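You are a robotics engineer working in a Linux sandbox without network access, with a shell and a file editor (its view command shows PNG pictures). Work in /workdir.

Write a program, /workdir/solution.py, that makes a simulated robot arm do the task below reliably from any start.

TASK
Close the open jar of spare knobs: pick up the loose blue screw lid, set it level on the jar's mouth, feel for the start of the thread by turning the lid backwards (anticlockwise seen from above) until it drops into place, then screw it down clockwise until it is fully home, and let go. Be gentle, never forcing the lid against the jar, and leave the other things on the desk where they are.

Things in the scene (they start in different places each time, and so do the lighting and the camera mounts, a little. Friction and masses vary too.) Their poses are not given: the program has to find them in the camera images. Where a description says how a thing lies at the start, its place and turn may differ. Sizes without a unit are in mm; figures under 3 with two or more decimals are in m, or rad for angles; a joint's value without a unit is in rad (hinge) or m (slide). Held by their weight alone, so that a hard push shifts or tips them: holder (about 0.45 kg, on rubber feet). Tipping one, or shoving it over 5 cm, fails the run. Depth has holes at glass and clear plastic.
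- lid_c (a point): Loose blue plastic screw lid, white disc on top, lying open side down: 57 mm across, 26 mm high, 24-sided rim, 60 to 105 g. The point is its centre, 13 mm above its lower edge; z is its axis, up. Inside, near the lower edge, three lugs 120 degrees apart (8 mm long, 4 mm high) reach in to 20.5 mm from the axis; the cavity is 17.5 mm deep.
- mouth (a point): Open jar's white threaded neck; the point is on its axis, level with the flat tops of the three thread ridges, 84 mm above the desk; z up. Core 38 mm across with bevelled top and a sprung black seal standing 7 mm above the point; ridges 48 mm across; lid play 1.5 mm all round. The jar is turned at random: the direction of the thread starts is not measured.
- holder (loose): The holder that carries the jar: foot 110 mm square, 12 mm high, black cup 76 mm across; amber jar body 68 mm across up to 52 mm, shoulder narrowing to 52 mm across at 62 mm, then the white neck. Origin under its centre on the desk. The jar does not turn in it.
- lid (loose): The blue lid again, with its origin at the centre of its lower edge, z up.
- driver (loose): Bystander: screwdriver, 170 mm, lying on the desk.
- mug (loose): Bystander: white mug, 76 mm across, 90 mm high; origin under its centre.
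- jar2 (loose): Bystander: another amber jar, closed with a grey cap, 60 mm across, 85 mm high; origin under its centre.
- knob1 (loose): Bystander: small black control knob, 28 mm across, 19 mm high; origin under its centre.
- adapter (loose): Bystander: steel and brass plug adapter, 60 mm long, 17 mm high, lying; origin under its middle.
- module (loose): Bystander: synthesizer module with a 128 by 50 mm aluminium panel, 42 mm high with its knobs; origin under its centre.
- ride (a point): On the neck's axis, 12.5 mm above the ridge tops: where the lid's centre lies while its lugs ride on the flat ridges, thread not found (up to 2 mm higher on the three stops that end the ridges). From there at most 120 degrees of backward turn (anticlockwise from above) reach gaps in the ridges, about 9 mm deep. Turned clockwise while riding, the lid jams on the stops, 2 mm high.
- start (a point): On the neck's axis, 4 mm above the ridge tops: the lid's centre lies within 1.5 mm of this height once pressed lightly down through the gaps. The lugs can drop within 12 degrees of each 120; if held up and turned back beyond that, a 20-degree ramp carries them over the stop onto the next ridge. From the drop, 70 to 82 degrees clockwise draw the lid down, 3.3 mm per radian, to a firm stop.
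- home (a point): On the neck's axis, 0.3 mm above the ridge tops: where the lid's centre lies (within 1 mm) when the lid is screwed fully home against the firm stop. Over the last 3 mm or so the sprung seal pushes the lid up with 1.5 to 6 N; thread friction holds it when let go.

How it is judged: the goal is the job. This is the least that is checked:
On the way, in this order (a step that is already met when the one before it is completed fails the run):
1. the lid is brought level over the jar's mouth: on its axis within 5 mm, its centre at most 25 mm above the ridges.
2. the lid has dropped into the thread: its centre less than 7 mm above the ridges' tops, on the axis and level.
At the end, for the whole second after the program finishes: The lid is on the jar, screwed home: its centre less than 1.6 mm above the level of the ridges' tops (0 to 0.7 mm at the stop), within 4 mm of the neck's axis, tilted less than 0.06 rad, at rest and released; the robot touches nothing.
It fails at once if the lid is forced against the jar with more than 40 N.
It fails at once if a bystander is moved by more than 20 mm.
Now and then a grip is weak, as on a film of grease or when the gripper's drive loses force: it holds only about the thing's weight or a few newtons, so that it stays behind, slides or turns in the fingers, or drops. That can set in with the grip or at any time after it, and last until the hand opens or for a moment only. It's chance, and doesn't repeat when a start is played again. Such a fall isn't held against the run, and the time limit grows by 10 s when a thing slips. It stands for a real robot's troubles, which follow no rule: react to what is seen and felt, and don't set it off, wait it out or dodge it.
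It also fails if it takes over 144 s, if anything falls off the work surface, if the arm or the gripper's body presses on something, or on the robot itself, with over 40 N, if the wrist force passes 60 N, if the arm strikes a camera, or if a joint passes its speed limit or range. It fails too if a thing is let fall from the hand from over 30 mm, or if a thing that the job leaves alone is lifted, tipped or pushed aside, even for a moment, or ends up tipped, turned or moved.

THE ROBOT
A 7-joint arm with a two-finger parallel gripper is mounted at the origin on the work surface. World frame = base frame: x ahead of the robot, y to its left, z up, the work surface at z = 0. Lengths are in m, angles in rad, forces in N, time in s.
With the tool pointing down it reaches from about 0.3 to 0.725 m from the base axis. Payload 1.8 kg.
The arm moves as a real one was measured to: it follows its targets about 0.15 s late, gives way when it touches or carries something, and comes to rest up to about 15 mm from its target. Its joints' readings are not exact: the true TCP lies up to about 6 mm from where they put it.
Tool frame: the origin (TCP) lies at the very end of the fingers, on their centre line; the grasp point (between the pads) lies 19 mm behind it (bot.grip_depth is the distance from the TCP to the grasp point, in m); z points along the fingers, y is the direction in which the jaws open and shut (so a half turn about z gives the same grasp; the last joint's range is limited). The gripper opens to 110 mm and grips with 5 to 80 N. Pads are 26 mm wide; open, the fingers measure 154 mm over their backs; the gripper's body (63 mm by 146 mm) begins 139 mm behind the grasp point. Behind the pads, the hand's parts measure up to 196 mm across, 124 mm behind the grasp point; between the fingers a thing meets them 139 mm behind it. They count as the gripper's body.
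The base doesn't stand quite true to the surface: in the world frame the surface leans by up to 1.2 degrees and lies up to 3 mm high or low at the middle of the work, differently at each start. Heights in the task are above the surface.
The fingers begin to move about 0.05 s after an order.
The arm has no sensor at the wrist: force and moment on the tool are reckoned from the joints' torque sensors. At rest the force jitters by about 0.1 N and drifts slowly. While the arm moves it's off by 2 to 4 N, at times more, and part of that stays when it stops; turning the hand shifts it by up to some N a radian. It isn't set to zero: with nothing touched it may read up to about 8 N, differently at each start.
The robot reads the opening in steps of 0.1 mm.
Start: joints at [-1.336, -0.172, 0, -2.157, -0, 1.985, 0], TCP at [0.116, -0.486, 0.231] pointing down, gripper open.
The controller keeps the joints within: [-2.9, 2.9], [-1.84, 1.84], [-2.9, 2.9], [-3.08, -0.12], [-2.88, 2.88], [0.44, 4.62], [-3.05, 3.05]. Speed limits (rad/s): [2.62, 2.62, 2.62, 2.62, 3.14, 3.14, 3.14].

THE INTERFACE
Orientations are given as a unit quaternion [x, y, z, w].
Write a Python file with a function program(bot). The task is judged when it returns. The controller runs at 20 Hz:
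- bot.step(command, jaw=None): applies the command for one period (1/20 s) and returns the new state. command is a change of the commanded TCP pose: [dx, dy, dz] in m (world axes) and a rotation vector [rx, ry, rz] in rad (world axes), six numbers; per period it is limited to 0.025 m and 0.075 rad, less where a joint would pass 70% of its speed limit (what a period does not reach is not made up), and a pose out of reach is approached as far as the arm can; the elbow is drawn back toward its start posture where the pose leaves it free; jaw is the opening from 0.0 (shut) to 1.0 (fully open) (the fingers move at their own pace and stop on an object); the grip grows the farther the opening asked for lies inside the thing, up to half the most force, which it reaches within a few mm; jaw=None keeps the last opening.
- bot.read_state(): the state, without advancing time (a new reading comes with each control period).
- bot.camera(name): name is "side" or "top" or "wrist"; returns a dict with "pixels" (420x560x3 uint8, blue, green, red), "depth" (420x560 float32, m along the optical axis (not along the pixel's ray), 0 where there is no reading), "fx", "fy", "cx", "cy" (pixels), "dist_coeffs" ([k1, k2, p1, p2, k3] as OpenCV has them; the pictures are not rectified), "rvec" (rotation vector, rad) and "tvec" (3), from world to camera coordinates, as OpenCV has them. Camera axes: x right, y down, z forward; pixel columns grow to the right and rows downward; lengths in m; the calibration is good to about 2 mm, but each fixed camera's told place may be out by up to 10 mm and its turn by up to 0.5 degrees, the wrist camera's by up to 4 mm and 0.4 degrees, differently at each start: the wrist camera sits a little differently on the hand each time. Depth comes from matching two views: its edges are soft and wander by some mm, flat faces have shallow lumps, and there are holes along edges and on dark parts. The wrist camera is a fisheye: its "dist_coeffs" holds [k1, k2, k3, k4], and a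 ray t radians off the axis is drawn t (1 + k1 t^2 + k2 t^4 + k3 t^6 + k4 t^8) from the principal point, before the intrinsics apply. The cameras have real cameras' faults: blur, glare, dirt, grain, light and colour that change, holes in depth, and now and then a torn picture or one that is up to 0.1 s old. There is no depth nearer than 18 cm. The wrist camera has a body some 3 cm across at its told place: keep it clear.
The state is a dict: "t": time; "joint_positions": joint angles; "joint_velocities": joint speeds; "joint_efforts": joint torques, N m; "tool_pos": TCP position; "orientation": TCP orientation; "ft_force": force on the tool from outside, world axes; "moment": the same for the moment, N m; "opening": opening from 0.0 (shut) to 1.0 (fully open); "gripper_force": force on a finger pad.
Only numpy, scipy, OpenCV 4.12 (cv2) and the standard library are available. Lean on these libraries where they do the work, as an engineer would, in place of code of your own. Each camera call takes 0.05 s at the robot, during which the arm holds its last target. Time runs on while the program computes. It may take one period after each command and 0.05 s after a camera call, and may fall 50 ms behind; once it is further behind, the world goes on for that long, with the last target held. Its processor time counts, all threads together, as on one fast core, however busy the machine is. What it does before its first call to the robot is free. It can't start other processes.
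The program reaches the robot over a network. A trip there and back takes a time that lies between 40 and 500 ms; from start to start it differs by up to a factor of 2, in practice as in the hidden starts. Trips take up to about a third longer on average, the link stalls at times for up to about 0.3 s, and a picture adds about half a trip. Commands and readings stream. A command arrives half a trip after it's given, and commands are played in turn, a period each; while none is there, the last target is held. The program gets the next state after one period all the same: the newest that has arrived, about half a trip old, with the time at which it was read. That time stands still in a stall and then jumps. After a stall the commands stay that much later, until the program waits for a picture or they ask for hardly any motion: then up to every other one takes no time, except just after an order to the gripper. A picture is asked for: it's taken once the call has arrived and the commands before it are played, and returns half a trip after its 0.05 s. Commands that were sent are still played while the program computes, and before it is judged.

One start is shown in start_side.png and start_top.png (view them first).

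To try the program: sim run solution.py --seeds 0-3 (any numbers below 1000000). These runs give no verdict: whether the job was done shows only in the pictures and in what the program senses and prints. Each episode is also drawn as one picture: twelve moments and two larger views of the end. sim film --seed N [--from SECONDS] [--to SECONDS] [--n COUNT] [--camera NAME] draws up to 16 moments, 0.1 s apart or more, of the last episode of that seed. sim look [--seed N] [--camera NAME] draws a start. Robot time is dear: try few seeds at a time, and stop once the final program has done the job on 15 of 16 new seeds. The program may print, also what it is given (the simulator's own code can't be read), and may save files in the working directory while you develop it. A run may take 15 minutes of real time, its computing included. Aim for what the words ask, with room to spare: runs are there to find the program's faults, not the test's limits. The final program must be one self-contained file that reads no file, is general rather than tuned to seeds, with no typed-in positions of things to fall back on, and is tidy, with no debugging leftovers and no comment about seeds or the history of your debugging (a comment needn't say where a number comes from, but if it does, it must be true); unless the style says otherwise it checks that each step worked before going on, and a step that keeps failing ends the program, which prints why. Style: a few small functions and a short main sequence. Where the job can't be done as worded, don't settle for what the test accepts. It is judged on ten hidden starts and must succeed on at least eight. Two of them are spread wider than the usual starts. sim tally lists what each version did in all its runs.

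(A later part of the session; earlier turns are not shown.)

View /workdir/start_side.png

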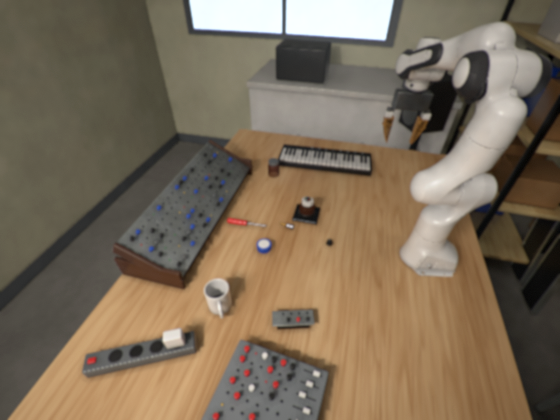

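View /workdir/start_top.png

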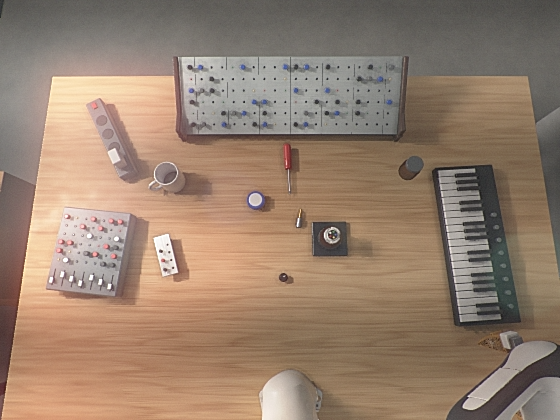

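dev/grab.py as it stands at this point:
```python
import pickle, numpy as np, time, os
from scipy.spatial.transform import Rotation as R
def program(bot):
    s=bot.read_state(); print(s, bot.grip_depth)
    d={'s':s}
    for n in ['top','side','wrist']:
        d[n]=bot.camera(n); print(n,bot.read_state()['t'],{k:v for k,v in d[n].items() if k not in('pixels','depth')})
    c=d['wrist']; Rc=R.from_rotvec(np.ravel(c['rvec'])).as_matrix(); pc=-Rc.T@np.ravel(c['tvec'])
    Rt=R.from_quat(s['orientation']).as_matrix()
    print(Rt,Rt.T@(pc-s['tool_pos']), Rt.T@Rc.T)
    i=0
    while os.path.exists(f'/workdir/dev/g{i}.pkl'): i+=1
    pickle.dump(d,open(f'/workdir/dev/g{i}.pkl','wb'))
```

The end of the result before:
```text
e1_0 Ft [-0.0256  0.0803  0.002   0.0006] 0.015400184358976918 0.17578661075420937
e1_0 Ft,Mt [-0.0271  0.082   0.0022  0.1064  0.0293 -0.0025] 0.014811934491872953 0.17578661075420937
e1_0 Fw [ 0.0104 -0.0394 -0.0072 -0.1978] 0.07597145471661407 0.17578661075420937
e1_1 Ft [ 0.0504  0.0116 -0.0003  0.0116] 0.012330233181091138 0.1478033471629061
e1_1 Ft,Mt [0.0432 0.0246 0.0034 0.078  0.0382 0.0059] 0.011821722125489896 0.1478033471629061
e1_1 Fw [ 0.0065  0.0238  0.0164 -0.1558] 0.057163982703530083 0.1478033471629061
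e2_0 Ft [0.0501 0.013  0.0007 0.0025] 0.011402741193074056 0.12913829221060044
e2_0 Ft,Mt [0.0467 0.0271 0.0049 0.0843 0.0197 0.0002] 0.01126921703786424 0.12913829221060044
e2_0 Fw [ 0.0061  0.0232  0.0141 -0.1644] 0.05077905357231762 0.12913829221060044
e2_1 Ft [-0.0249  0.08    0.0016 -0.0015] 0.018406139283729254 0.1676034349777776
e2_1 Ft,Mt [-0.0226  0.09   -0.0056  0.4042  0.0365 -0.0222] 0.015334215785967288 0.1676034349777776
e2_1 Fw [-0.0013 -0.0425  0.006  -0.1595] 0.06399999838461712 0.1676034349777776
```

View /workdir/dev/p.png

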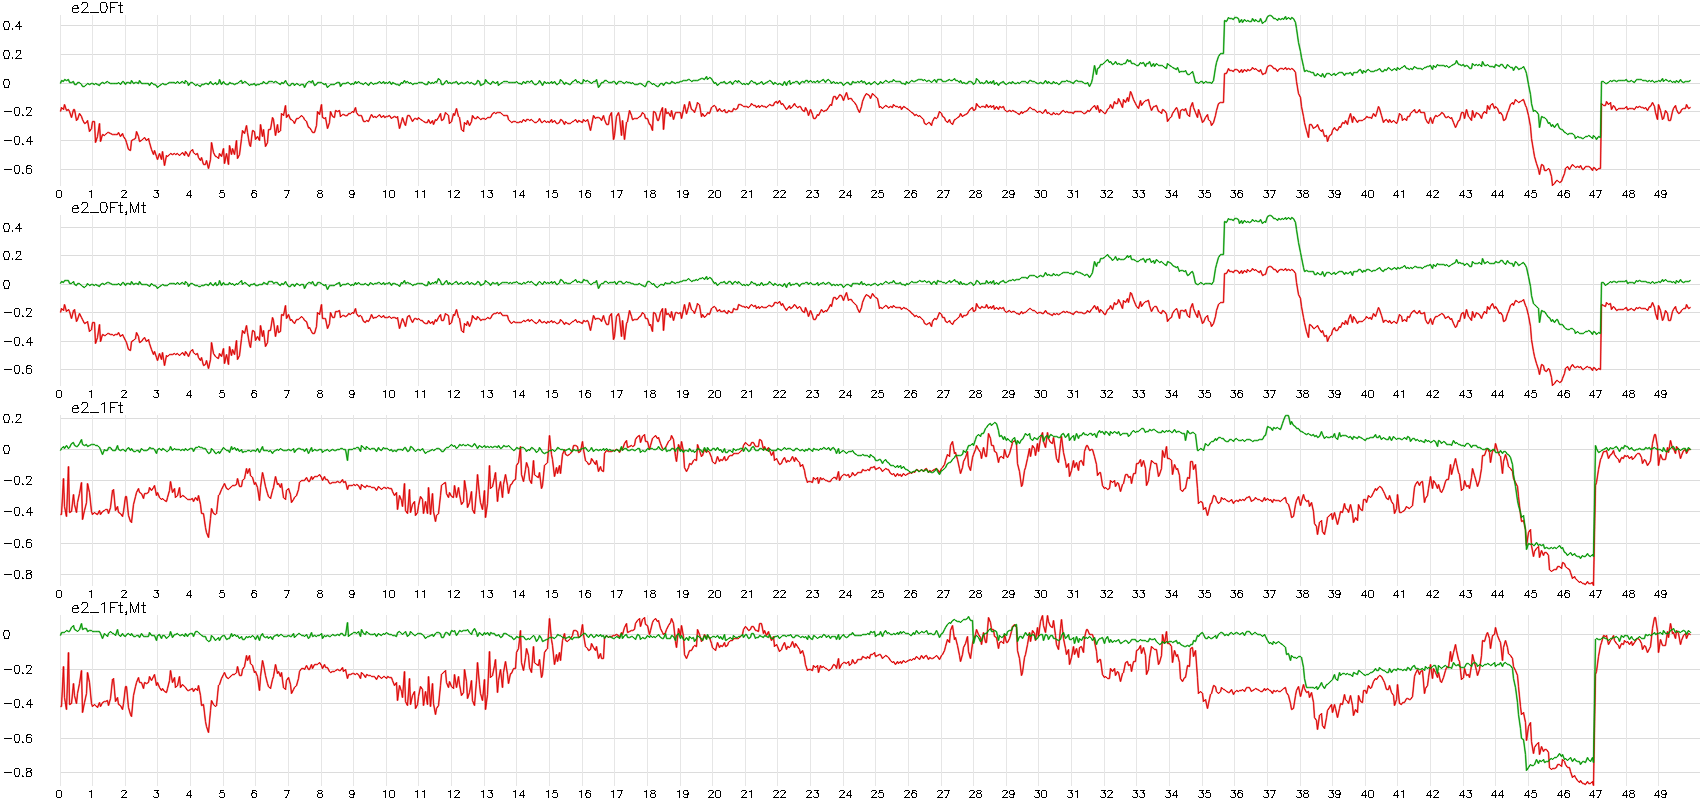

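```bash
cd /workdir; cat > solution.py <<'E'
"""Screw the loose blue lid onto the open jar.

The fixed cameras give rough places and the wrist camera exact ones. The arm is soft (about
1 N/mm), so the lid is pressed by aiming a few mm below where it rests. After every go the hand
lets go and looks at the lid, and the next go starts from wherever it lies. Units: m, rad, N, s.
"""
from collections import deque, namedtuple

import cv2
import numpy as np
from scipy import ndimage
from scipy.optimize import least_squares
from scipy.spatial import cKDTree
from scipy.spatial.transform import Rotation

DT = 0.05
UP = np.array([0.0, 0.0, 1.0])
GOES, LAST_START = 6, 128.0

# Sizes
LID_TOP, LID_HALF, DISC_RADIUS = 0.0264, 0.013, 0.0217  # the white disc, over the lower edge
RIDGE_TOP, SEAL_RISE, SEAL_RADIUS = 0.084, 0.007, 0.0147
LEAD = 0.0033  # the thread's advance per radian

# Heights of the lid's centre over the ridges
HOVER, ON_NECK, IN_GAP, IN_THREAD, HOME = 0.048, 0.016, 0.0105, 0.0062, 0.0012

# The hand
CLEAR = 0.135  # fingertips over the desk when travelling
GRIP_DEPTH = 0.007  # the lid's centre behind the fingertips
JAW_OPEN, JAW_SHUT, JAW_EMPTY = 0.76, 0.42, 0.455
WOUND = 0.8  # last joint's angle at the jar, leaving room to turn either way
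FORCE_LIMIT = 30.0

Disc = namedtuple("Disc", "centre axis")


class Setback(Exception):
    """A step did not work."""


def unit(v):
    return v / np.linalg.norm(v)


def lean(axis):
    """The shortest rotation from straight up to axis."""
    return Rotation.from_quat([-axis[1], axis[0], 0.0, 1.0 + axis[2]])


def tilt(a, b):
    return np.arccos(min(a @ b, 1.0))


def azimuth(point):
    return np.arctan2(point[1], point[0])


def offset(point, disc):
    """A point's height over a disc and its distance from the disc's axis."""
    x, y, z = lean(disc.axis).inv().apply(point - disc.centre)
    return z, np.hypot(x, y)


# ---------------------------------------------------------------- seeing

class View:
    """One picture as coloured points in the world; shift corrects the camera's told place."""

    def __init__(self, shot, stride=1, shift=0.0):
        self.pixels = shot["pixels"]
        self.K = np.array([[shot["fx"], 0, shot["cx"]], [0, shot["fy"], shot["cy"]], [0, 0, 1.0]])
        self.dist = np.asarray(shot["dist_coeffs"], float)
        self.lens = cv2.fisheye if len(self.dist) == 4 else cv2
        self.turn = Rotation.from_rotvec(np.ravel(shot["rvec"])).as_matrix()
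        self.origin = -np.ravel(shot["tvec"]) @ self.turn + shift
        v, u = stride * np.array(np.nonzero(shot["depth"][::stride, ::stride]))
        rays = self.lens.undistortPoints(np.c_[u, v][:, None].astype(float), self.K, self.dist)
        rays = np.c_[rays[:, 0], np.ones(len(u))]
        self.points = self.origin + (rays * shot["depth"][v, u, None]) @ self.turn
        self.colours = self.pixels[v, u].astype(float)

    def range_to(self, point):
        return np.linalg.norm(self.points[:, :2] - point[:2], axis=1)

    def brightness(self, points):
        """Red plus green, which the lid's blue lacks, at points in the world."""
        seen = ((points - self.origin) @ self.turn.T).reshape(-1, 1, 3)
        uv = self.lens.projectPoints(seen, np.zeros(3), np.zeros(3), self.K, self.dist)[0]
        image = cv2.GaussianBlur(self.pixels[..., 1:].sum(2, dtype=np.float32), (0, 0), 0.8)
        uv = uv.reshape(*points.shape[:2], 2).astype(np.float32)
        return cv2.remap(image, uv, None, cv2.INTER_CUBIC)


def fit_plane(points, bands):
    """The plane that most points lie on, trimmed to ever narrower bands; None if too few do."""
    if len(points) < 40:
        return None
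    middle = np.median(points, axis=0)
    rows, z = np.c_[points[:, :2] - middle[:2], np.ones(len(points))], points[:, 2]
    plane = np.array([0.0, 0.0, middle[2]])
    for band in bands:
        keep = np.abs(z - rows @ plane) < band
        if keep.sum() < 30:
            return None
        plane = np.linalg.lstsq(rows[keep], z[keep], rcond=None)[0]
    return Disc(np.r_[middle[:2], plane[2]], unit(np.r_[-plane[:2], 1.0]))


def on_plane(point, plane):
    """The point of a plane straight under or over a point."""
    return point - UP * ((point - plane.centre) @ plane.axis) / plane.axis[2]


def see_desk(view, around, reach):
    low = (view.range_to(around) < reach) & (np.abs(view.points[:, 2]) < 0.04)
    return fit_plane(view.points[low][::4], (0.02, 0.01, 0.005, 0.003))


def round_things(view, height, low, high):
    """Centres and widths of the lid-sized patches that stand between two heights."""
    points = view.points[(height > low) & (height < high), :2]
    if len(points) == 0:
        return
    cells = tuple(((points - points.min(0)) / 0.004).astype(int).T + 2)
    grid = np.zeros(np.max(cells, axis=1) + 3, bool)
    grid[cells] = True
    grid = ndimage.binary_opening(ndimage.binary_closing(grid, np.ones((3, 3))), np.ones((3, 3)))
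    labels, count = ndimage.label(grid)
    for label in range(1, count + 1):
        patch = points[labels[cells] == label]
        if len(patch) > 40:
            widths = 4 * np.sqrt(np.linalg.eigvalsh(np.cov(patch.T)))
            if widths[0] > 0.03 and widths[1] < 0.08:
                yield np.r_[patch.mean(0), 0.0], widths


def survey(bot):
    """Likely places on the desk of the lid and of the jar, best first, from the fixed cameras."""
    lids, jars = [], []
    for name in ("top", "side"):
        view = View(bot.camera(name))
        inside = (view.range_to(UP) < 0.78) & (view.points[:, 0] > 0.2)
        view.points, view.colours = view.points[inside], view.colours[inside]
        desk = see_desk(view, UP, 0.78)
        if desk is None:
            continue
        height = (view.points - desk.centre) @ desk.axis
        for found, low, high in ((lids, 0.015, 0.04), (jars, 0.065, 0.11)):
            for place, widths in round_things(view, height, low, high):
                r = view.range_to(place)
                body, foot, beyond = r < 0.03, (r > 0.04) & (r < 0.053), (r > 0.085) & (r < 0.11)
                if not (body.any() and foot.any() and beyond.any()):
                    continue
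                step = np.median(height[foot]) - np.median(height[beyond])
                if found is lids:  # bluer than the desk, 57 mm wide, standing free
                    blue = view.colours[body].mean(0) / view.colours[beyond].mean(0)
                    score = np.log(blue[0] / blue[2]) - 20 * np.abs(widths - 0.057).sum() - 40 * abs(step)
                else:  # standing on a dark foot 12 mm high
                    shade = np.median(view.colours[foot, 2]) / (1 + np.median(view.colours[beyond, 2]))
                    score = -shade - 80 * abs(step - 0.012)
                found.append((score, on_plane(place, desk)))
    return [[place for _, place in sorted(found, key=lambda f: -f[0])[:3]] for found in (lids, jars)]


def fit_rim(view, face, radius, sign):
    """The centre of a round edge on a face, brighter outside (sign 1) or inside (-1), or None."""
    angles = np.linspace(0, 2 * np.pi, 72, endpoint=False)
    rows = np.c_[np.cos(angles), np.sin(angles), np.ones(72)]
    spokes, centre = lean(face.axis).apply(rows * [1, 1, 0]), face.centre
    for span in (0.004, 0.002):
        radii = radius + np.arange(-span, span, 0.0002)
        profiles = view.brightness(centre + spokes[:, None] * radii[:, None])
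        edges = radii[np.argmax(sign * np.gradient(profiles, axis=1), axis=1)]
        fit = least_squares(lambda x: rows @ x - edges, [0, 0, np.median(edges)],
                            loss="cauchy", f_scale=0.0003, x_scale=0.001)
        centre = centre + lean(face.axis).apply(fit.x * [1, 1, 0])
    if abs(fit.x[2] - radius) < 0.0012 and np.mean(np.abs(fit.fun) < 0.0006) > 0.45:
        return centre
    return None


def see_mouth(view, place):
    """The jar's mouth near a place on the desk, with the desk's normal as its axis, or None."""
    desk = see_desk(view, place, 0.2)
    if desk is None:
        return None
    height = (view.points - desk.centre) @ desk.axis - RIDGE_TOP - SEAL_RISE
    seal = view.points[(view.range_to(place) < 0.06) & (np.abs(height) < 0.003)]
    if len(seal) < 60:
        return None
    centre = fit_rim(view, Disc(np.median(seal, axis=0), desk.axis), SEAL_RADIUS, 1)
    return None if centre is None else Disc(centre - SEAL_RISE * desk.axis, desk.axis)


def fit_lid(view, top):
    """The lid whose white disc is near the point top, or None."""
    for reach in (0.025, 0.03, 0.03, 0.03, 0.024):
        near = view.points[(view.range_to(top) < reach) & (np.abs(view.points[:, 2] - top[2]) < 0.016)]
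        face = fit_plane(near, (0.012, 0.006, 0.003, 0.0015))
        if face is None:
            return None
        top = near[np.abs((near - face.centre) @ face.axis) < 0.002].mean(0)
    centre = fit_rim(view, Disc(top, face.axis), DISC_RADIUS, -1)
    return None if centre is None else Disc(centre - (LID_TOP - LID_HALF) * face.axis, face.axis)


def blue_patches(view):
    """The middles of the largest patches of the bluest points."""
    blueness = view.colours[:, 0] - view.colours[:, 1:].max(1)
    points = view.points[blueness > max(3, 0.4 * np.percentile(blueness, 99.8))][::2]
    for _ in range(3):
        if len(points) < 20:
            return
        crowd = cKDTree(points).query_ball_point(points, 0.03, return_length=True)
        patch = np.linalg.norm(points - points[crowd.argmax()], axis=1) < 0.06
        yield points[patch].mean(0)
        points = points[~patch]


def see_lid(view, guess):
    """The upright lid, sought at its guessed centre, on the desk there, then by its colour."""
    def tops():
        yield guess + LID_HALF * UP
        desk = see_desk(view, guess, 0.2)
        if desk is not None:
            yield on_plane(guess, desk) + LID_TOP * UP
        yield from blue_patches(view)
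    return next(filter(None, (fit_lid(view, top) for top in tops())), None)


def clearest_yaw(view, lid):
    """The hand's yaw at which the open fingers keep farthest from what lies around the lid."""
    x, y, z = lean(lid.axis).inv().apply(view.points - lid.centre).T
    around = (np.hypot(x, y) > 0.035) & (np.hypot(x, y) < 0.1) & (z > -0.007) & (z < 0.09)
    x, y = x[around], y[around]

    def room(yaw):
        along, across = x * np.cos(yaw) + y * np.sin(yaw), y * np.cos(yaw) - x * np.sin(yaw)
        gaps = np.hypot(np.maximum(abs(along) - 0.013, 0), np.maximum(abs(abs(across) - 0.05) - 0.01, 0))
        return -np.sum(np.maximum(0.02 - gaps, 0) ** 2)

    ahead = azimuth(lid.centre)
    return max(ahead + np.radians(np.arange(-90, 91, 15)), key=lambda yaw: room(yaw) - 0.002 * abs(yaw - ahead))


# ---------------------------------------------------------------- moving

def hand_turn(axis, yaw):
    """The hand's orientation pointing down an axis."""
    return lean(axis) * Rotation.from_euler("xz", [np.pi, yaw])


class Arm:
    """Keeps the hand's goal (point, axis, yaw) and a trim that makes up for the joints' friction."""

    def __init__(self, bot):
        self.bot, self.states = bot, [bot.read_state()]
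        self.sent = self.tip, self.turn
        self.point, self.axis, self.yaw = self.tip, UP, azimuth(self.turn.apply([1, 0, 0]))
        self.trim = np.zeros(6)
        self.jaw = 1.0
        self.held = None  # the lid's centre in the tool frame, while it is gripped
        self.camera_shift = np.zeros(3)  # in the tool frame
        self.crosstalk = np.zeros(3)

    @property
    def tip(self):
        return np.array(self.states[-1]["tool_pos"])

    @property
    def turn(self):
        return Rotation.from_quat(self.states[-1]["orientation"])

    @property
    def lid_centre(self):
        return self.tip + self.turn.apply(self.held)

    def recent(self, key, count):
        return np.array([state[key] for state in self.states[-count:]])

    def lift_force(self, count=4):
        return self.recent("ft_force", count)[:, 2].mean()

    def twist_readings(self, count):
        to_tool = Rotation.from_quat(self.recent("orientation", count)).inv()
        force = to_tool.apply(self.recent("ft_force", count))
        return np.c_[force[:, :2], np.ones(len(force))], to_tool.apply(self.recent("moment", count))[:, 2]

    def learn_crosstalk(self):
        """The error in the twist follows that in the sideways force: fit it on the free motion so far."""
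        self.crosstalk = np.linalg.lstsq(*self.twist_readings(len(self.states)), rcond=None)[0]

    def twist(self):
        """The moment that resists turning clockwise."""
        force, moment = self.twist_readings(3)
        return np.mean(force @ self.crosstalk - moment)

    def step(self, point, axis, yaw, trim=(0, 0)):
        """One period toward a goal; trim gives the sideways and the vertical integral gain."""
        self.point, self.axis, self.yaw = point, axis, yaw
        turn = hand_turn(axis, yaw)
        error = np.r_[point - self.tip, (turn * self.turn.inv()).as_rotvec()]
        gains = np.array([trim[0], trim[0], trim[1], trim[0], trim[0], 0])
        self.trim = np.clip(self.trim + DT * gains * error, *np.outer([-1, 1], [0.015] * 3 + [0.04] * 3))
        point, turn = point + self.trim[:3], Rotation.from_rotvec(self.trim[3:]) * turn
        command = np.r_[point - self.sent[0], (turn * self.sent[1].inv()).as_rotvec()]
        self.sent = point, turn
        self.states.append(self.bot.step(command, self.jaw))
        if self.held is not None and self.states[-1]["opening"] < JAW_EMPTY:
            self.held = None
            raise Setback("the lid slipped out of the fingers")
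        loads = np.linalg.norm(self.recent("ft_force", 2), axis=1)
        if loads[-1] > FORCE_LIMIT >= loads[0]:
            raise Setback("the hand met something hard")

    def wait(self, seconds, trim=(0, 0)):
        for _ in range(round(seconds / DT)):
            self.step(self.point, self.axis, self.yaw, trim)

    def move(self, point, axis=None, yaw=None, speed=0.35, trim=(0, 0)):
        """A smooth move that swings around the base."""
        def polar(point, axis, yaw):
            return np.r_[np.hypot(*point[:2]), azimuth(point), point[2], axis, yaw]
        start = polar(self.point, self.axis, self.yaw)
        span = polar(point, self.axis if axis is None else axis, self.yaw if yaw is None else yaw) - start
        seconds = max(np.linalg.norm(point - self.point) / speed, np.linalg.norm(span[3:]) / 1.3)
        for phase in np.linspace(0, np.pi, round(seconds * np.pi / 2 / DT) + 6)[1:]:
            r, bearing, z, *axis, yaw = start + span * (1 - np.cos(phase)) / 2
            self.step(np.array([r * np.cos(bearing), r * np.sin(bearing), z]), unit(np.array(axis)), yaw, trim)

    def rise(self, z):
        self.move(self.point + self.axis * max(z - self.point[2], 0), speed=0.15)

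    def aim_lid(self, target, height, yaw, trim=(0, 0)):
        """One period toward having the held lid at a height over a disc."""
        point = target.centre + height * target.axis - hand_turn(target.axis, yaw).apply(self.held)
        self.step(point, target.axis, yaw, trim)

    def look(self, find, *args):
        """Wrist pictures until find(view, *args) gives something, three at most; also the last view."""
        self.wait(0.45)
        for _ in range(3):
            shot = self.bot.camera("wrist")
            self.states.append(self.bot.read_state())
            view = View(shot, 2, self.turn.apply(self.camera_shift))
            found = find(view, *args)
            if found:
                break
        return found, view


# ---------------------------------------------------------------- the steps

def find_jar(arm, places):
    """Find the mouth. Views from three yaws also give the error in the wrist camera's place."""
    for place in places:
        rows, seen = [], []
        for wound in (1.1, -0.1, -1.3, -0.7, 0.5):
            arm.move(place + CLEAR * UP, UP, azimuth(place) - wound)
            mouth, _ = arm.look(see_mouth, place)
            if mouth:
                rows.append(np.c_[np.eye(2), -arm.turn.as_matrix()[:2, :2]])
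                seen.append(np.r_[mouth.centre, mouth.axis])
            elif wound < 0 and not seen:
                break
            if len(seen) >= 3:
                system, values = np.vstack(rows), np.array(seen)
                centre, axis = (np.linalg.lstsq(system, values[:, i:i + 2].ravel(), rcond=None)[0] for i in (0, 3))
                if np.std(system @ centre - values[:, :2].ravel()) < 0.001:
                    arm.camera_shift = np.r_[centre[2:], 0.0]
                    return Disc(np.r_[centre[:2], np.median(values[:, 2])], unit(np.r_[axis[:2], 1.0]))
    raise Setback("the open jar was not found")


def recheck_jar(arm, mouth):
    """The mouth as it stands now, in case a falling lid has shifted it."""
    arm.move(mouth.centre + (CLEAR - RIDGE_TOP) * UP, mouth.axis, azimuth(mouth.centre))
    seen, _ = arm.look(see_mouth, mouth.centre)
    return Disc(seen.centre, mouth.axis) if seen else mouth


def find_lid(arm, guesses, mouth):
    """Look for the lid from above each guessed centre in turn."""
    for guess in guesses:
        above = np.r_[guess[:2], mouth.centre[2] - RIDGE_TOP + CLEAR]
        if np.linalg.norm(above - arm.point) > 0.01:
            arm.move(above, mouth.axis, azimuth(guess))
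        lid, view = arm.look(see_lid, guess)
        if lid:
            return lid, view
    raise Setback("the lid is not to be seen lying open side down")


def lid_guesses(arm, last_place):
    """Where a loose lid may be: where it was last, else where the fixed cameras see it."""
    yield last_place
    start = arm.states[0]["tool_pos"]
    arm.move(np.array(start), UP, azimuth(start))
    arm.wait(0.4)
    yield from survey(arm.bot)[0]


def is_on_jar(lid, mouth):
    height, off_axis = offset(lid.centre, mouth)
    return -0.003 < height < ON_NECK and off_axis < 0.007 and tilt(lid.axis, mouth.axis) < 0.12


def grip(arm, lid, yaw):
    """Come down around the lid and close on it."""
    if np.hypot(*lid.centre[:2]) > 0.73:
        raise Setback("the lid is out of reach")
    arm.jaw = JAW_OPEN
    point = lid.centre - GRIP_DEPTH * lid.axis
    arm.move(point + lid.axis * max(arm.point[2] - point[2], 0.04), lid.axis, yaw)
    arm.move(point + 0.035 * lid.axis, speed=0.15)
    arm.wait(0.4)
    arm.move(point + 0.002 * lid.axis, speed=0.03, trim=(1, 0))
    arm.move(point, speed=0.01, trim=(1, 0))
    arm.wait(0.5, trim=(1, 0))
    arm.wait(0.8, trim=(1, 1))
    if np.linalg.norm(arm.tip - point) > 0.007:
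        raise Setback("the fingers did not get down around the lid")
    arm.jaw = JAW_SHUT
    arm.wait(1.1)
    for _ in range(8):
        state = arm.states[-1]
        if JAW_EMPTY < state["opening"] < 0.54 and state["gripper_force"] > 20:
            arm.held = arm.turn.inv().apply(lid.centre - arm.tip) * [1, 0, 1]
            return
        arm.wait(0.1)
    raise Setback("the grip is not firm")


def check_hold(arm, allowed_slide):
    """See how the lid sits in the fingers, and that it has not slid or tipped there."""
    lid, _ = arm.look(see_lid, arm.lid_centre)
    if not lid:
        raise Setback("the lid is not seen upright in the fingers")
    before, arm.held = arm.held, arm.turn.inv().apply(lid.centre - arm.tip)
    if np.linalg.norm(arm.held - before) > allowed_slide or tilt(lid.axis, arm.turn.apply(-UP)) > 0.05:
        raise Setback("the lid has moved in the fingers")


def carry(arm, mouth):
    """Lift the lid and bring it level over the mouth."""
    point = mouth.centre + (HOVER - GRIP_DEPTH) * mouth.axis
    arm.rise(point[2])
    arm.move(point, mouth.axis, azimuth(point) - WOUND, speed=0.25)
    arm.wait(0.5)
    arm.wait(0.6, trim=(1, 1))
    check_hold(arm, 0.006)


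def lower(arm, target, lowest):
    """Lower the lid down a disc's axis until it bears lightly; returns the height aimed at."""
    aim = offset(arm.point + hand_turn(arm.axis, arm.yaw).apply(arm.held), target)[0]
    unloaded, pauses = arm.lift_force(10), 0
    while aim > lowest and arm.lift_force() - unloaded < 6:
        height, off_axis = offset(arm.lid_centre, target)
        free = height > ON_NECK + 0.003
        if free and aim < 0.026 and off_axis > 0.002 and pauses < 60:
            pauses += 1
        else:
            aim -= DT * (0.01 if aim > 0.028 else 0.005)
        arm.aim_lid(target, aim, arm.yaw, trim=(0.9 * free, 0))
    arm.wait(0.7)
    return aim


def find_thread(arm, mouth):
    """Set the lid on the neck and turn it backwards under light pressure until it drops."""
    aim = lower(arm, mouth, 0.004)
    highest = height = offset(arm.lid_centre, mouth)[0]
    if height > ON_NECK:
        raise Setback("the lid did not go over the neck")
    start = arm.yaw
    while height > IN_THREAD and not (height < IN_GAP and (highest - height > 0.002 or arm.twist() < -0.45)):
        if arm.yaw - start > np.radians(150):
            raise Setback("the lid did not drop into the thread")
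        arm.aim_lid(mouth, aim, arm.yaw + 0.17 * DT)
        height = offset(arm.lid_centre, mouth)[0]
        highest = max(highest, height)
    # The arm lags: take back part of the turn while pressing the lid through the gaps.
    for aim, yaw in np.linspace([aim, arm.yaw], [aim - 0.006, max(arm.yaw - 0.06, start)], 16):
        arm.aim_lid(mouth, aim, yaw)
    arm.wait(0.3)
    check_hold(arm, 0.003)
    if offset(arm.lid_centre, mouth)[0] > IN_GAP:
        raise Setback("the lid has not sunk into the thread")


def screw_down(arm, mouth):
    """Turn clockwise, following the thread down, until the firm stop is felt."""
    first, start = offset(arm.lid_centre, mouth)[0], arm.yaw
    aim = offset(arm.point + hand_turn(arm.axis, arm.yaw).apply(arm.held), mouth)[0]
    brisk = np.clip((first - 0.0006) / LEAD, 0, np.radians(58))
    most = min((first + 0.001) / LEAD + np.radians(30), np.radians(115))
    twists = deque([0.0] * 20, maxlen=80)
    while start - arm.yaw < most:
        turned = start - arm.yaw
        aim += np.clip(max(min(first, 0.004) - LEAD * turned, 0) - 0.0055 - aim, -0.0003, 0.0003)
        arm.aim_lid(mouth, aim, arm.yaw - DT * (0.3 if turned < brisk else 0.1))
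        height = offset(arm.lid_centre, mouth)[0]
        if height < -0.0032:
            raise Setback("the fingers slid down the lid")
        twists.append(arm.twist())
        if twists[-1] - np.median(twists) > (0.25 if height < 0.0015 else 0.5):
            arm.wait(0.5)
            if offset(arm.lid_centre, mouth)[0] > 0.002:
                raise Setback("the lid jammed before it was home")
            return
    raise Setback("no firm stop was felt")


def let_go(arm, mouth, spot, spot_yaw):
    """Open the hand and withdraw; a lid held in the air is first set down where it came from."""
    if arm.held is not None and not is_on_jar(Disc(arm.lid_centre, mouth.axis), mouth):
        arm.rise(mouth.centre[2] + HOVER)
        arm.move(np.r_[spot.centre[:2], arm.point[2]], spot.axis, spot_yaw, speed=0.25)
        arm.move(spot.centre + 0.03 * spot.axis, speed=0.1)
        arm.wait(0.6)
        lower(arm, spot, 0.0)
    if arm.tip[2] > arm.point[2] + 0.002:
        arm.move(arm.point + UP * (arm.tip[2] - arm.point[2] - 0.002), speed=0.03)
    arm.held, arm.jaw = None, JAW_OPEN
    arm.wait(0.6)
    arm.rise(mouth.centre[2] - RIDGE_TOP + CLEAR)


def close_jar(arm):
    lid_places, jar_places = survey(arm.bot)
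    mouth = find_jar(arm, jar_places)
    arm.learn_crosstalk()
    lid, view = find_lid(arm, lid_places, mouth)
    spot, spot_yaw = Disc(lid.centre, mouth.axis), clearest_yaw(view, lid)
    for go in range(GOES):
        tight = False
        try:
            if is_on_jar(lid, mouth):
                mouth = Disc(on_plane(lid.centre, mouth), mouth.axis)
                grip(arm, Disc(lid.centre, mouth.axis), azimuth(lid.centre) - WOUND)
                if offset(lid.centre, mouth)[0] > IN_THREAD:
                    find_thread(arm, mouth)
            else:
                if go and np.linalg.norm(lid.centre - spot.centre) > 0.02:
                    mouth = recheck_jar(arm, mouth)
                level = tilt(lid.axis, mouth.axis) < 0.06
                grip(arm, Disc(lid.centre, mouth.axis) if level else lid, clearest_yaw(view, lid))
                carry(arm, mouth)
                find_thread(arm, mouth)
            screw_down(arm, mouth)
            tight = True
        except Setback as setback:
            print(f"Go {go + 1}: {setback}.")
        try:
            last_place = arm.tip
            let_go(arm, mouth, spot, spot_yaw)
        except Setback as setback:
            print(f"Letting go: {setback}.")
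            let_go(arm, mouth, spot, spot_yaw)
        lid, view = find_lid(arm, lid_guesses(arm, np.r_[arm.point[:2], last_place[2]]), mouth)
        height = offset(lid.centre, mouth)[0]
        if tight and is_on_jar(lid, mouth) and height < HOME:
            return height
        if arm.states[-1]["t"] > LAST_START:
            break
    raise Setback("the lid could not be confirmed home in the goes and time there were")


def program(bot):
    try:
        height = close_jar(Arm(bot))
        print(f"The lid is screwed home, its centre {1000 * height:.1f} mm over the ridges.")
    except Setback as setback:
        print(f"Gave up: {setback}.")
E
cat > dev/wrap.txt <<'E'


# ---- dev harness
import pickle as _pk, os as _os, functools as _ft
np.set_printoptions(precision=1,suppress=True,linewidth=200)
_prog=program; _D=dict(log=[],shots=[],tag='',arm=None)
class _Bot:
    def __init__(s,b): s.b=b; s.grip_depth=b.grip_depth
    def read_state(s): return s.b.read_state()
    def camera(s,n):
        c=s.b.camera(n); _D['shots'].append(dict(c,name=n,tag=_D['tag'],s=s.b.read_state())); return c
    def step(s,c,jaw=None):
        a=_D['arm']
        jaw=_fault(a,jaw)
        st=s.b.step(c,jaw); _D['log'].append(dict(st,cp=a.sent[0],cq=a.sent[1].as_quat(),tag=_D['tag'],ct=a.crosstalk,gp=a.point)); return st
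def _fault(a,jaw): return jaw
def _w(name):
    f=globals()[name]
    def g(arm,*k,**kw):
        _D['arm']=arm; old=_D['tag']; _D['tag']=name; _D['t0']=arm.states[-1]['t']; y0=arm.yaw
        try:
            r=f(arm,*k,**kw)
            if name in('find_jar','recheck_jar'): _D['M']=r
            m=_D.get('M'); x=''
            if name=='find_jar': x=f'{r.centre*1e3} {r.axis[:2]*1e3} shift {arm.camera_shift*1e3}'
            if name=='find_lid': x=f'rel {lean(m.axis).inv().apply(r[0].centre-m.centre)*1e3} tilt {tilt(r[0].axis,m.axis):.3f}'
            if arm.held is not None: x+=f' held {arm.held*1e3} rel {lean(m.axis).inv().apply(arm.lid_centre-m.centre)*1e3} dyaw {np.degrees(arm.yaw-y0):.0f} tw {arm.twist():.2f}'
            print(f"  {arm.states[-1]['t']:.1f} {name} {x}")
            return r
        finally: _D['tag']=old
    globals()[name]=g
for _n in ('find_jar','recheck_jar','find_lid','grip','carry','lower','find_thread','screw_down','let_go'): _w(_n)
def program(bot):
    try: _prog(_Bot(bot))
    finally:
        i=0
        while _os.path.exists(f'/workdir/dev/r{i}.pkl'): i+=1
        _pk.dump(dict(log=_D['log'],shots=_D['shots']),open(f'/workdir/dev/r{i}.pkl','wb')); print('file',i,'shots',len(_D['shots']))
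E
cat > dev/t.py <<'E'
import sys,pickle,time; sys.path.insert(0,'.')
from solution import *
np.set_printoptions(precision=1,suppress=True,linewidth=200)
class B:
    def __init__(s,d): s.d=d
    def camera(s,n): return s.d[n]
for i in range(4):
    t=time.time();l,j=survey(B(pickle.load(open(f'dev/g{i}.pkl','rb')))); print(np.array(l).ravel()*1e3,np.array(j).ravel()*1e3,time.time()-t)
for f in ('e1_0','e1_1','e2_0','e2_1'):
    for s in pickle.load(open(f'dev/{f}.pkl','rb'))['shots']:
        t=time.time(); v=View(s,2); p=s['s']['tool_pos']
        if s['tag'][0]=='j': r=see_mouth(v,p); r2=None
        else: r=see_lid(v,p); r2=[x for x in (fit_lid(v,b) for b in blue_patches(v)) if x]
        print(f,s['tag'],r and (r.centre*1e3,r.axis*1e3),r2 and r2[0].centre*1e3, r and round(np.degrees(clearest_yaw(v,r)-azimuth(r.centre))),round(time.time()-t,3))
E
python3 dev/t.py
```

```text
[603.  236.9  -9.7 598.7 252.6 -11.7] [ 576.  -171.1   -8.   572.6 -160.4  -13.9  644.8 -365.9  -16.6] 0.11652374267578125
[ 632.4 -117.4    5.5  636.6 -110.8   -9.3  464.3  183.2    9. ] [ 498.2  194.7    9.5  503.4  209.1   -5.   621.2 -389.9    1. ] 0.1024022102355957
[550.1 188.2   3.6 547.3 172.4  10. ] [ 542.5 -181.5    4.2  543.9 -197.4   10.   653.4 -398.3   12. ] 0.09946680068969727
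[ 517.1 -107.1  -10.3  528.4 -111.6    1.6] [554.  115.1  -7.4 564.2 106.5   4.4 630.2 408.2  -3.7] 0.1029963493347168
e1_0 jar15 (array([ 586.2, -180.1,   85.8]), array([ 12.5,  16.4, 999.8])) None 0 0.026
e1_0 jar11 (array([ 586.9, -179.7,   85.8]), array([ 12.3,  16. , 999.8])) None 0 0.022
e1_0 jar11 (array([ 583.4, -176.4,   85.9]), array([ 13.6,  16. , 999.8])) None 45 0.021
e1_0 jar11 (array([ 580.6, -179.2,   86. ]), array([ 13.3,  17.2, 999.8])) None 0 0.02
e1_0 lid12 (array([610. , 237.5,  13.8]), array([  7.1,  13.2, 999.9])) [610.  237.5  13.8] 30 0.045
e1_0 lid6 (array([609.3, 238.7,  13.7]), array([  2.6,  18.9, 999.8])) [609.3 238.7  13.7] -45 0.046
e1_1 jar15 (array([564.1, 104.9,  91.1]), array([-13.8,   0.8, 999.9])) None 0 0.021
e1_1 jar11 (array([563.4, 105.4,  90.8]), array([-13.8,   0.1, 999.9])) None 0 0.021
e1_1 jar11 (array([562.9, 104. ,  90.9]), array([  -8.7,   -2.8, 1000. ])) None 45 0.021
e1_1 jar11 (array([564.8, 103. ,  90.8]), array([  -5.1,    2.2, 1000. ])) None 0 0.022
e1_1 lid12 (array([ 525.1, -117.1,   17.3]), array([  6.8,   9.4, 999.9])) [ 525.1 -117.1   17.3] 0 0.05
e1_1 lid6 (array([ 525.2, -115.2,   17. ]), array([   1.5,   -3.5, 1000. ])) [ 525.2 -115.2   17. ] -45 0.049
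e2_0 start None [] None 0.056
e2_0 jar (array([563.2, 104.7,  91. ]), array([-12.3,  -2.1, 999.9])) None 0 0.021
e2_0 jar (array([563.1, 103.2,  90.8]), array([  -8. ,   -2.5, 1000. ])) None -45 0.021
e2_0 jar (array([564.7, 102.5,  90.9]), array([  -5.3,    1.9, 1000. ])) None 0 0.021
e2_0 lid (array([ 525.2, -115. ,   17.1]), array([   8.3,   -3.4, 1000. ])) [ 525.2 -115.    17.1] 60 0.05
e2_0 lid (array([ 525.2, -113.8,   16.9]), array([   5.9,   -3.3, 1000. ])) [ 525.2 -113.8   16.9] 60 0.05
e2_0 lid (array([ 525. , -114.7,   16.9]), array([   3.4,   -0.8, 1000. ])) [ 525.  -114.7   16.9] -60 0.047
e2_0 lid (array([562.7, 106.4, 146.4]), array([ -4.4, -12.9, 999.9])) [562.7 106.3 146.4] 15 0.048
e2_0 lid (array([565. , 104.8, 115.3]), array([   3.1,   -1.7, 1000. ])) [565.  104.8 115.3] 15 0.047
e2_0 lid (array([562.4, 104.5, 102.9]), array([  3.8, -12.9, 999.9])) [562.4 104.5 102.9] 15 0.046
e2_0 lid (array([561.7, 105. ,  94.7]), array([ -2.9,   9.7, 999.9])) [561.7 104.9  94.7] 60 0.046
e2_0 lid (array([563.9, 104.8,  90.7]), array([-16.4,  -8.1, 999.8])) [563.9 104.8  90.7] 0 0.046
e2_0 lid (array([564. , 105. ,  91.5]), array([-11.1,  -9.4, 999.9])) [564.  105.   91.5] 0 0.047
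e2_0 lid (array([564.7, 104. ,  91.6]), array([-10.1,  -3.6, 999.9])) [564.7 104.   91.6] 0 0.053
e2_1 start None [] None 0.01
e2_1 jar (array([ 585.7, -178.1,   85.9]), array([ 12.5,  15.6, 999.8])) None 15 0.02
e2_1 jar (array([ 582.5, -176.8,   85.7]), array([ 13.6,  16.4, 999.8])) None -60 0.02
e2_1 jar (array([ 580.1, -179.3,   85.9]), array([ 13.7,  17.2, 999.8])) None 0 0.02
e2_1 lid (array([609.3, 238.4,  13.7]), array([  7.3,  18. , 999.8])) [609.3 238.4  13.7] -45 0.045
e2_1 lid (array([608.4, 239.1,  13.4]), array([ 10.6,  12.7, 999.9])) [608.4 239.1  13.4] 60 0.041
e2_1 lid (array([608.8, 238.3,  13.4]), array([ 12.2,  20.3, 999.7])) [608.8 238.3  13.4] -60 0.043
e2_1 lid (array([ 586.7, -171.7,  139.4]), array([ 22.9,  -0.4, 999.7])) [ 586.7 -171.7  139.4] 15 0.045
e2_1 lid (array([ 585.8, -177.5,  112.1]), array([ 19.6,  17.3, 999.7])) [ 585.8 -177.5  112.1] 15 0.043
e2_1 lid (array([ 585.6, -178. ,   98.6]), array([ 22.8,   3. , 999.7])) [ 585.5 -178.    98.6] 15 0.048
e2_1 lid (array([ 581.5, -176.5,   89.2]), array([ 14. ,  27.8, 999.5])) [ 581.5 -176.5   89.2] -30 0.042
e2_1 lid (array([ 586.2, -178.7,   84.9]), array([ 21.6,  14.7, 999.7])) [ 586.2 -178.7   84.9] 15 0.044
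e2_1 lid (array([ 586.5, -178.6,   86.2]), array([ 15.5,  12.7, 999.8])) [ 586.5 -178.6   86.2] 0 0.042
e2_1 lid (array([ 586.6, -179.5,   86.4]), array([ 13.3,  13.6, 999.8])) [ 586.6 -179.5   86.4] 15 0.048
```

```bash
cd /workdir; python3 - <<'E'
s=open('solution.py').read()
s=s.replace('''    around = (np.hypot(x, y) > 0.035) & (np.hypot(x, y) < 0.1) & (z > -0.007) & (z < 0.09)
''','''    below_hand = view.points[:, 2] < view.origin[2] - 0.235
    around = (np.hypot(x, y) > 0.035) & (np.hypot(x, y) < 0.1) & (z > -0.007) & below_hand
''')
s=s.replace('''    """Likely places on the desk of the lid and of the jar, best first, from the fixed cameras."""''','''    """Likely places of the lid's centre and of the jar's foot, best first, from the fixed cameras."""''')
s=s.replace(''' - 40 * abs(step)
''',''' - 40 * abs(step)
                    lids.append((score, on_plane(place, desk) + LID_HALF * UP))
''')
s=s.replace('''                    score = -shade - 80 * abs(step - 0.012)
                found.append((score, on_plane(place, desk)))
''','''                    jars.append((-shade - 80 * abs(step - 0.012), on_plane(place, desk)))
''')
open('solution.py','w').write(s)
E
cat solution.py dev/wrap.txt > dev/run.py; sim run dev/run.py --seeds 2-5
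```

```text
seed 2: ran (61.18 s, 0.15 s of it while the program computed)
  peaks (forces smoothed over 0.04 s; joint_speed as a share of its limit): {'wrist_N': 9.57, 'joint_speed': 0.35}
  printed:
      12.6 find_jar [496.2 193.1  86.3] [-15.7  -3.8] shift [ 2.3 -0.9  0. ]
      16.4 find_lid rel [ 131.8 -318.9  -76.2] tilt 0.022
      23.9 grip  held [-0.8 -0.  -7.1] rel [ 131.8 -319.   -76.2] dyaw -31 tw 0.04
      30.3 carry  held [-3.  -0.2 -7.1] rel [-2.1  0.3 46.4] dyaw 17 tw 0.00
      37.9 lower  held [-3.  -0.2 -7.1] rel [ 0.2  0.7 12.1] dyaw 0 tw 0.07
      47.7 find_thread  held [-2.8 -0.4 -7.1] rel [-0.5  1.2  3.7] dyaw 69 tw 0.06
      56.4 screw_down  held [-2.8 -0.4 -7.1] rel [-0.3  2.2 -0.2] dyaw -82 tw 0.72
      58.3 let_go 
      59.5 find_lid rel [-0.1  1.2  0.7] tilt 0.006
    The lid is screwed home, its centre 0.7 mm over the ridges.
    file 0 shots 9
seed 3: ran (76.98 s, 0.2 s of it while the program computed)
  peaks (forces smoothed over 0.04 s; joint_speed as a share of its limit): {'wrist_N': 10.78, 'joint_speed': 0.35}
  printed:
      11.4 find_jar [ 549.5 -200.1   84.7] [-22.   10.8] shift [-0.7  0.4  0. ]
      14.7 find_lid rel [  4.4 379.8 -64.8] tilt 0.010
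    Go 1: the grip is not firm.
      24.6 let_go 
      25.9 find_lid rel [  5.6 375.  -64.9] tilt 0.011
      33.6 grip  held [ 0.3  0.  -6.9] rel [  6.  375.8 -64.9] dyaw -45 tw -0.01
      40.1 carry  held [-2.4  0.2 -6.5] rel [ 1.9  5.7 45.7] dyaw -38 tw -0.00
      50.5 lower  held [-2.4  0.2 -6.5] rel [-1.3  0.5 12.8] dyaw 0 tw 0.04
      63.3 find_thread  held [-2.2 -0.2 -6.4] rel [-0.7  1.8  3.6] dyaw 97 tw -0.05
      72.2 screw_down  held [-2.2 -0.2 -6.4] rel [-0.5  1.4  0.4] dyaw -84 tw 0.35
      74.1 let_go 
      75.4 find_lid rel [-0.7  0.5  0.7] tilt 0.002
    The lid is screwed home, its centre 0.7 mm over the ridges.
    file 1 shots 10
seed 4: ran (88.36 s, 0.28 s of it while the program computed)
  peaks (forces smoothed over 0.04 s; joint_speed as a share of its limit): {'wrist_N': 12.13, 'joint_speed': 0.35}
  printed:
      11.6 find_jar [569.9 135.5  86.7] [ 0.7 15.2] shift [-1.9  0.4  0. ]
      15.0 find_lid rel [  12.8 -257.4  -73.9] tilt 0.012
    Go 1: the grip is not firm.
      25.5 let_go 
      26.5 find_lid rel [  11.8 -258.2  -74. ] tilt 0.015
    Go 2: the grip is not firm.
      37.3 let_go 
      38.3 find_lid rel [  11.9 -261.7  -74. ] tilt 0.014
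      46.1 grip  held [-0.1  0.  -6.9] rel [  12.3 -261.2  -74. ] dyaw -45 tw -0.04
      51.7 carry  held [-2.5  0.  -5.8] rel [ 2.7  4.4 44.7] dyaw 10 tw 0.01
      61.1 lower  held [-2.5  0.  -5.8] rel [ 2.2 -0.9 12.7] dyaw 0 tw -0.01
    Go 3: the lid did not drop into the thread.
      78.4 let_go 
    Gave up: the lid is not to be seen lying open side down.
    file 2 shots 14
seed 5: ran (85.93 s, 0.15 s of it while the program computed)
  peaks (forces smoothed over 0.04 s; joint_speed as a share of its limit): {'wrist_N': 15.52, 'joint_speed': 0.38}
  printed:
      10.3 find_jar [ 404.7 -232.1   78.5] [ 2.1 -1.4] shift [-3.3 -1.   0. ]
      13.8 find_lid rel [205.7 417.4 -64.3] tilt 0.011
      21.2 grip  held [ 0.  -0.  -6.6] rel [205.7 417.4 -64.3] dyaw -30 tw -0.00
      28.0 carry  held [-2.9 -0.2 -6.5] rel [ 0.6  5.7 46.1] dyaw -63 tw 0.01
      35.4 lower  held [-2.9 -0.2 -6.5] rel [-0.6 -1.7 13. ] dyaw 0 tw -0.23
    Go 1: the lid did not drop into the thread.
      52.8 let_go 
      54.0 find_lid rel [ 2.7 -0.9 12.9] tilt 0.009
      63.1 grip  held [ 0.2  0.  -7.6] rel [ 3.8 -0.6 12.9] dyaw -150 tw -0.17
      65.7 lower  held [ 0.2  0.  -7.6] rel [ 3.8 -0.7 12.5] dyaw 0 tw -0.44
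      71.9 find_thread  held [-1.6 -0.3 -7.3] rel [1.7 2.3 3.7] dyaw 36 tw -0.31
      81.3 screw_down  held [-1.6 -0.3 -7.3] rel [ 2.5  1.5 -0.6] dyaw -87 tw 0.39
      83.2 let_go 
      84.3 find_lid rel [2.  0.2 0.9] tilt 0.005
    The lid is screwed home, its centre 0.9 mm over the ridges.
    file 3 shots 10
seed 2 drawn, picture: /workdir/pics/film_12_2.png
seed 3 drawn, picture: /workdir/pics/film_12_3.png
seed 4 drawn, picture: /workdir/pics/film_12_4.png
seed 5 drawn, picture: /workdir/pics/film_12_5.png
4 run
```

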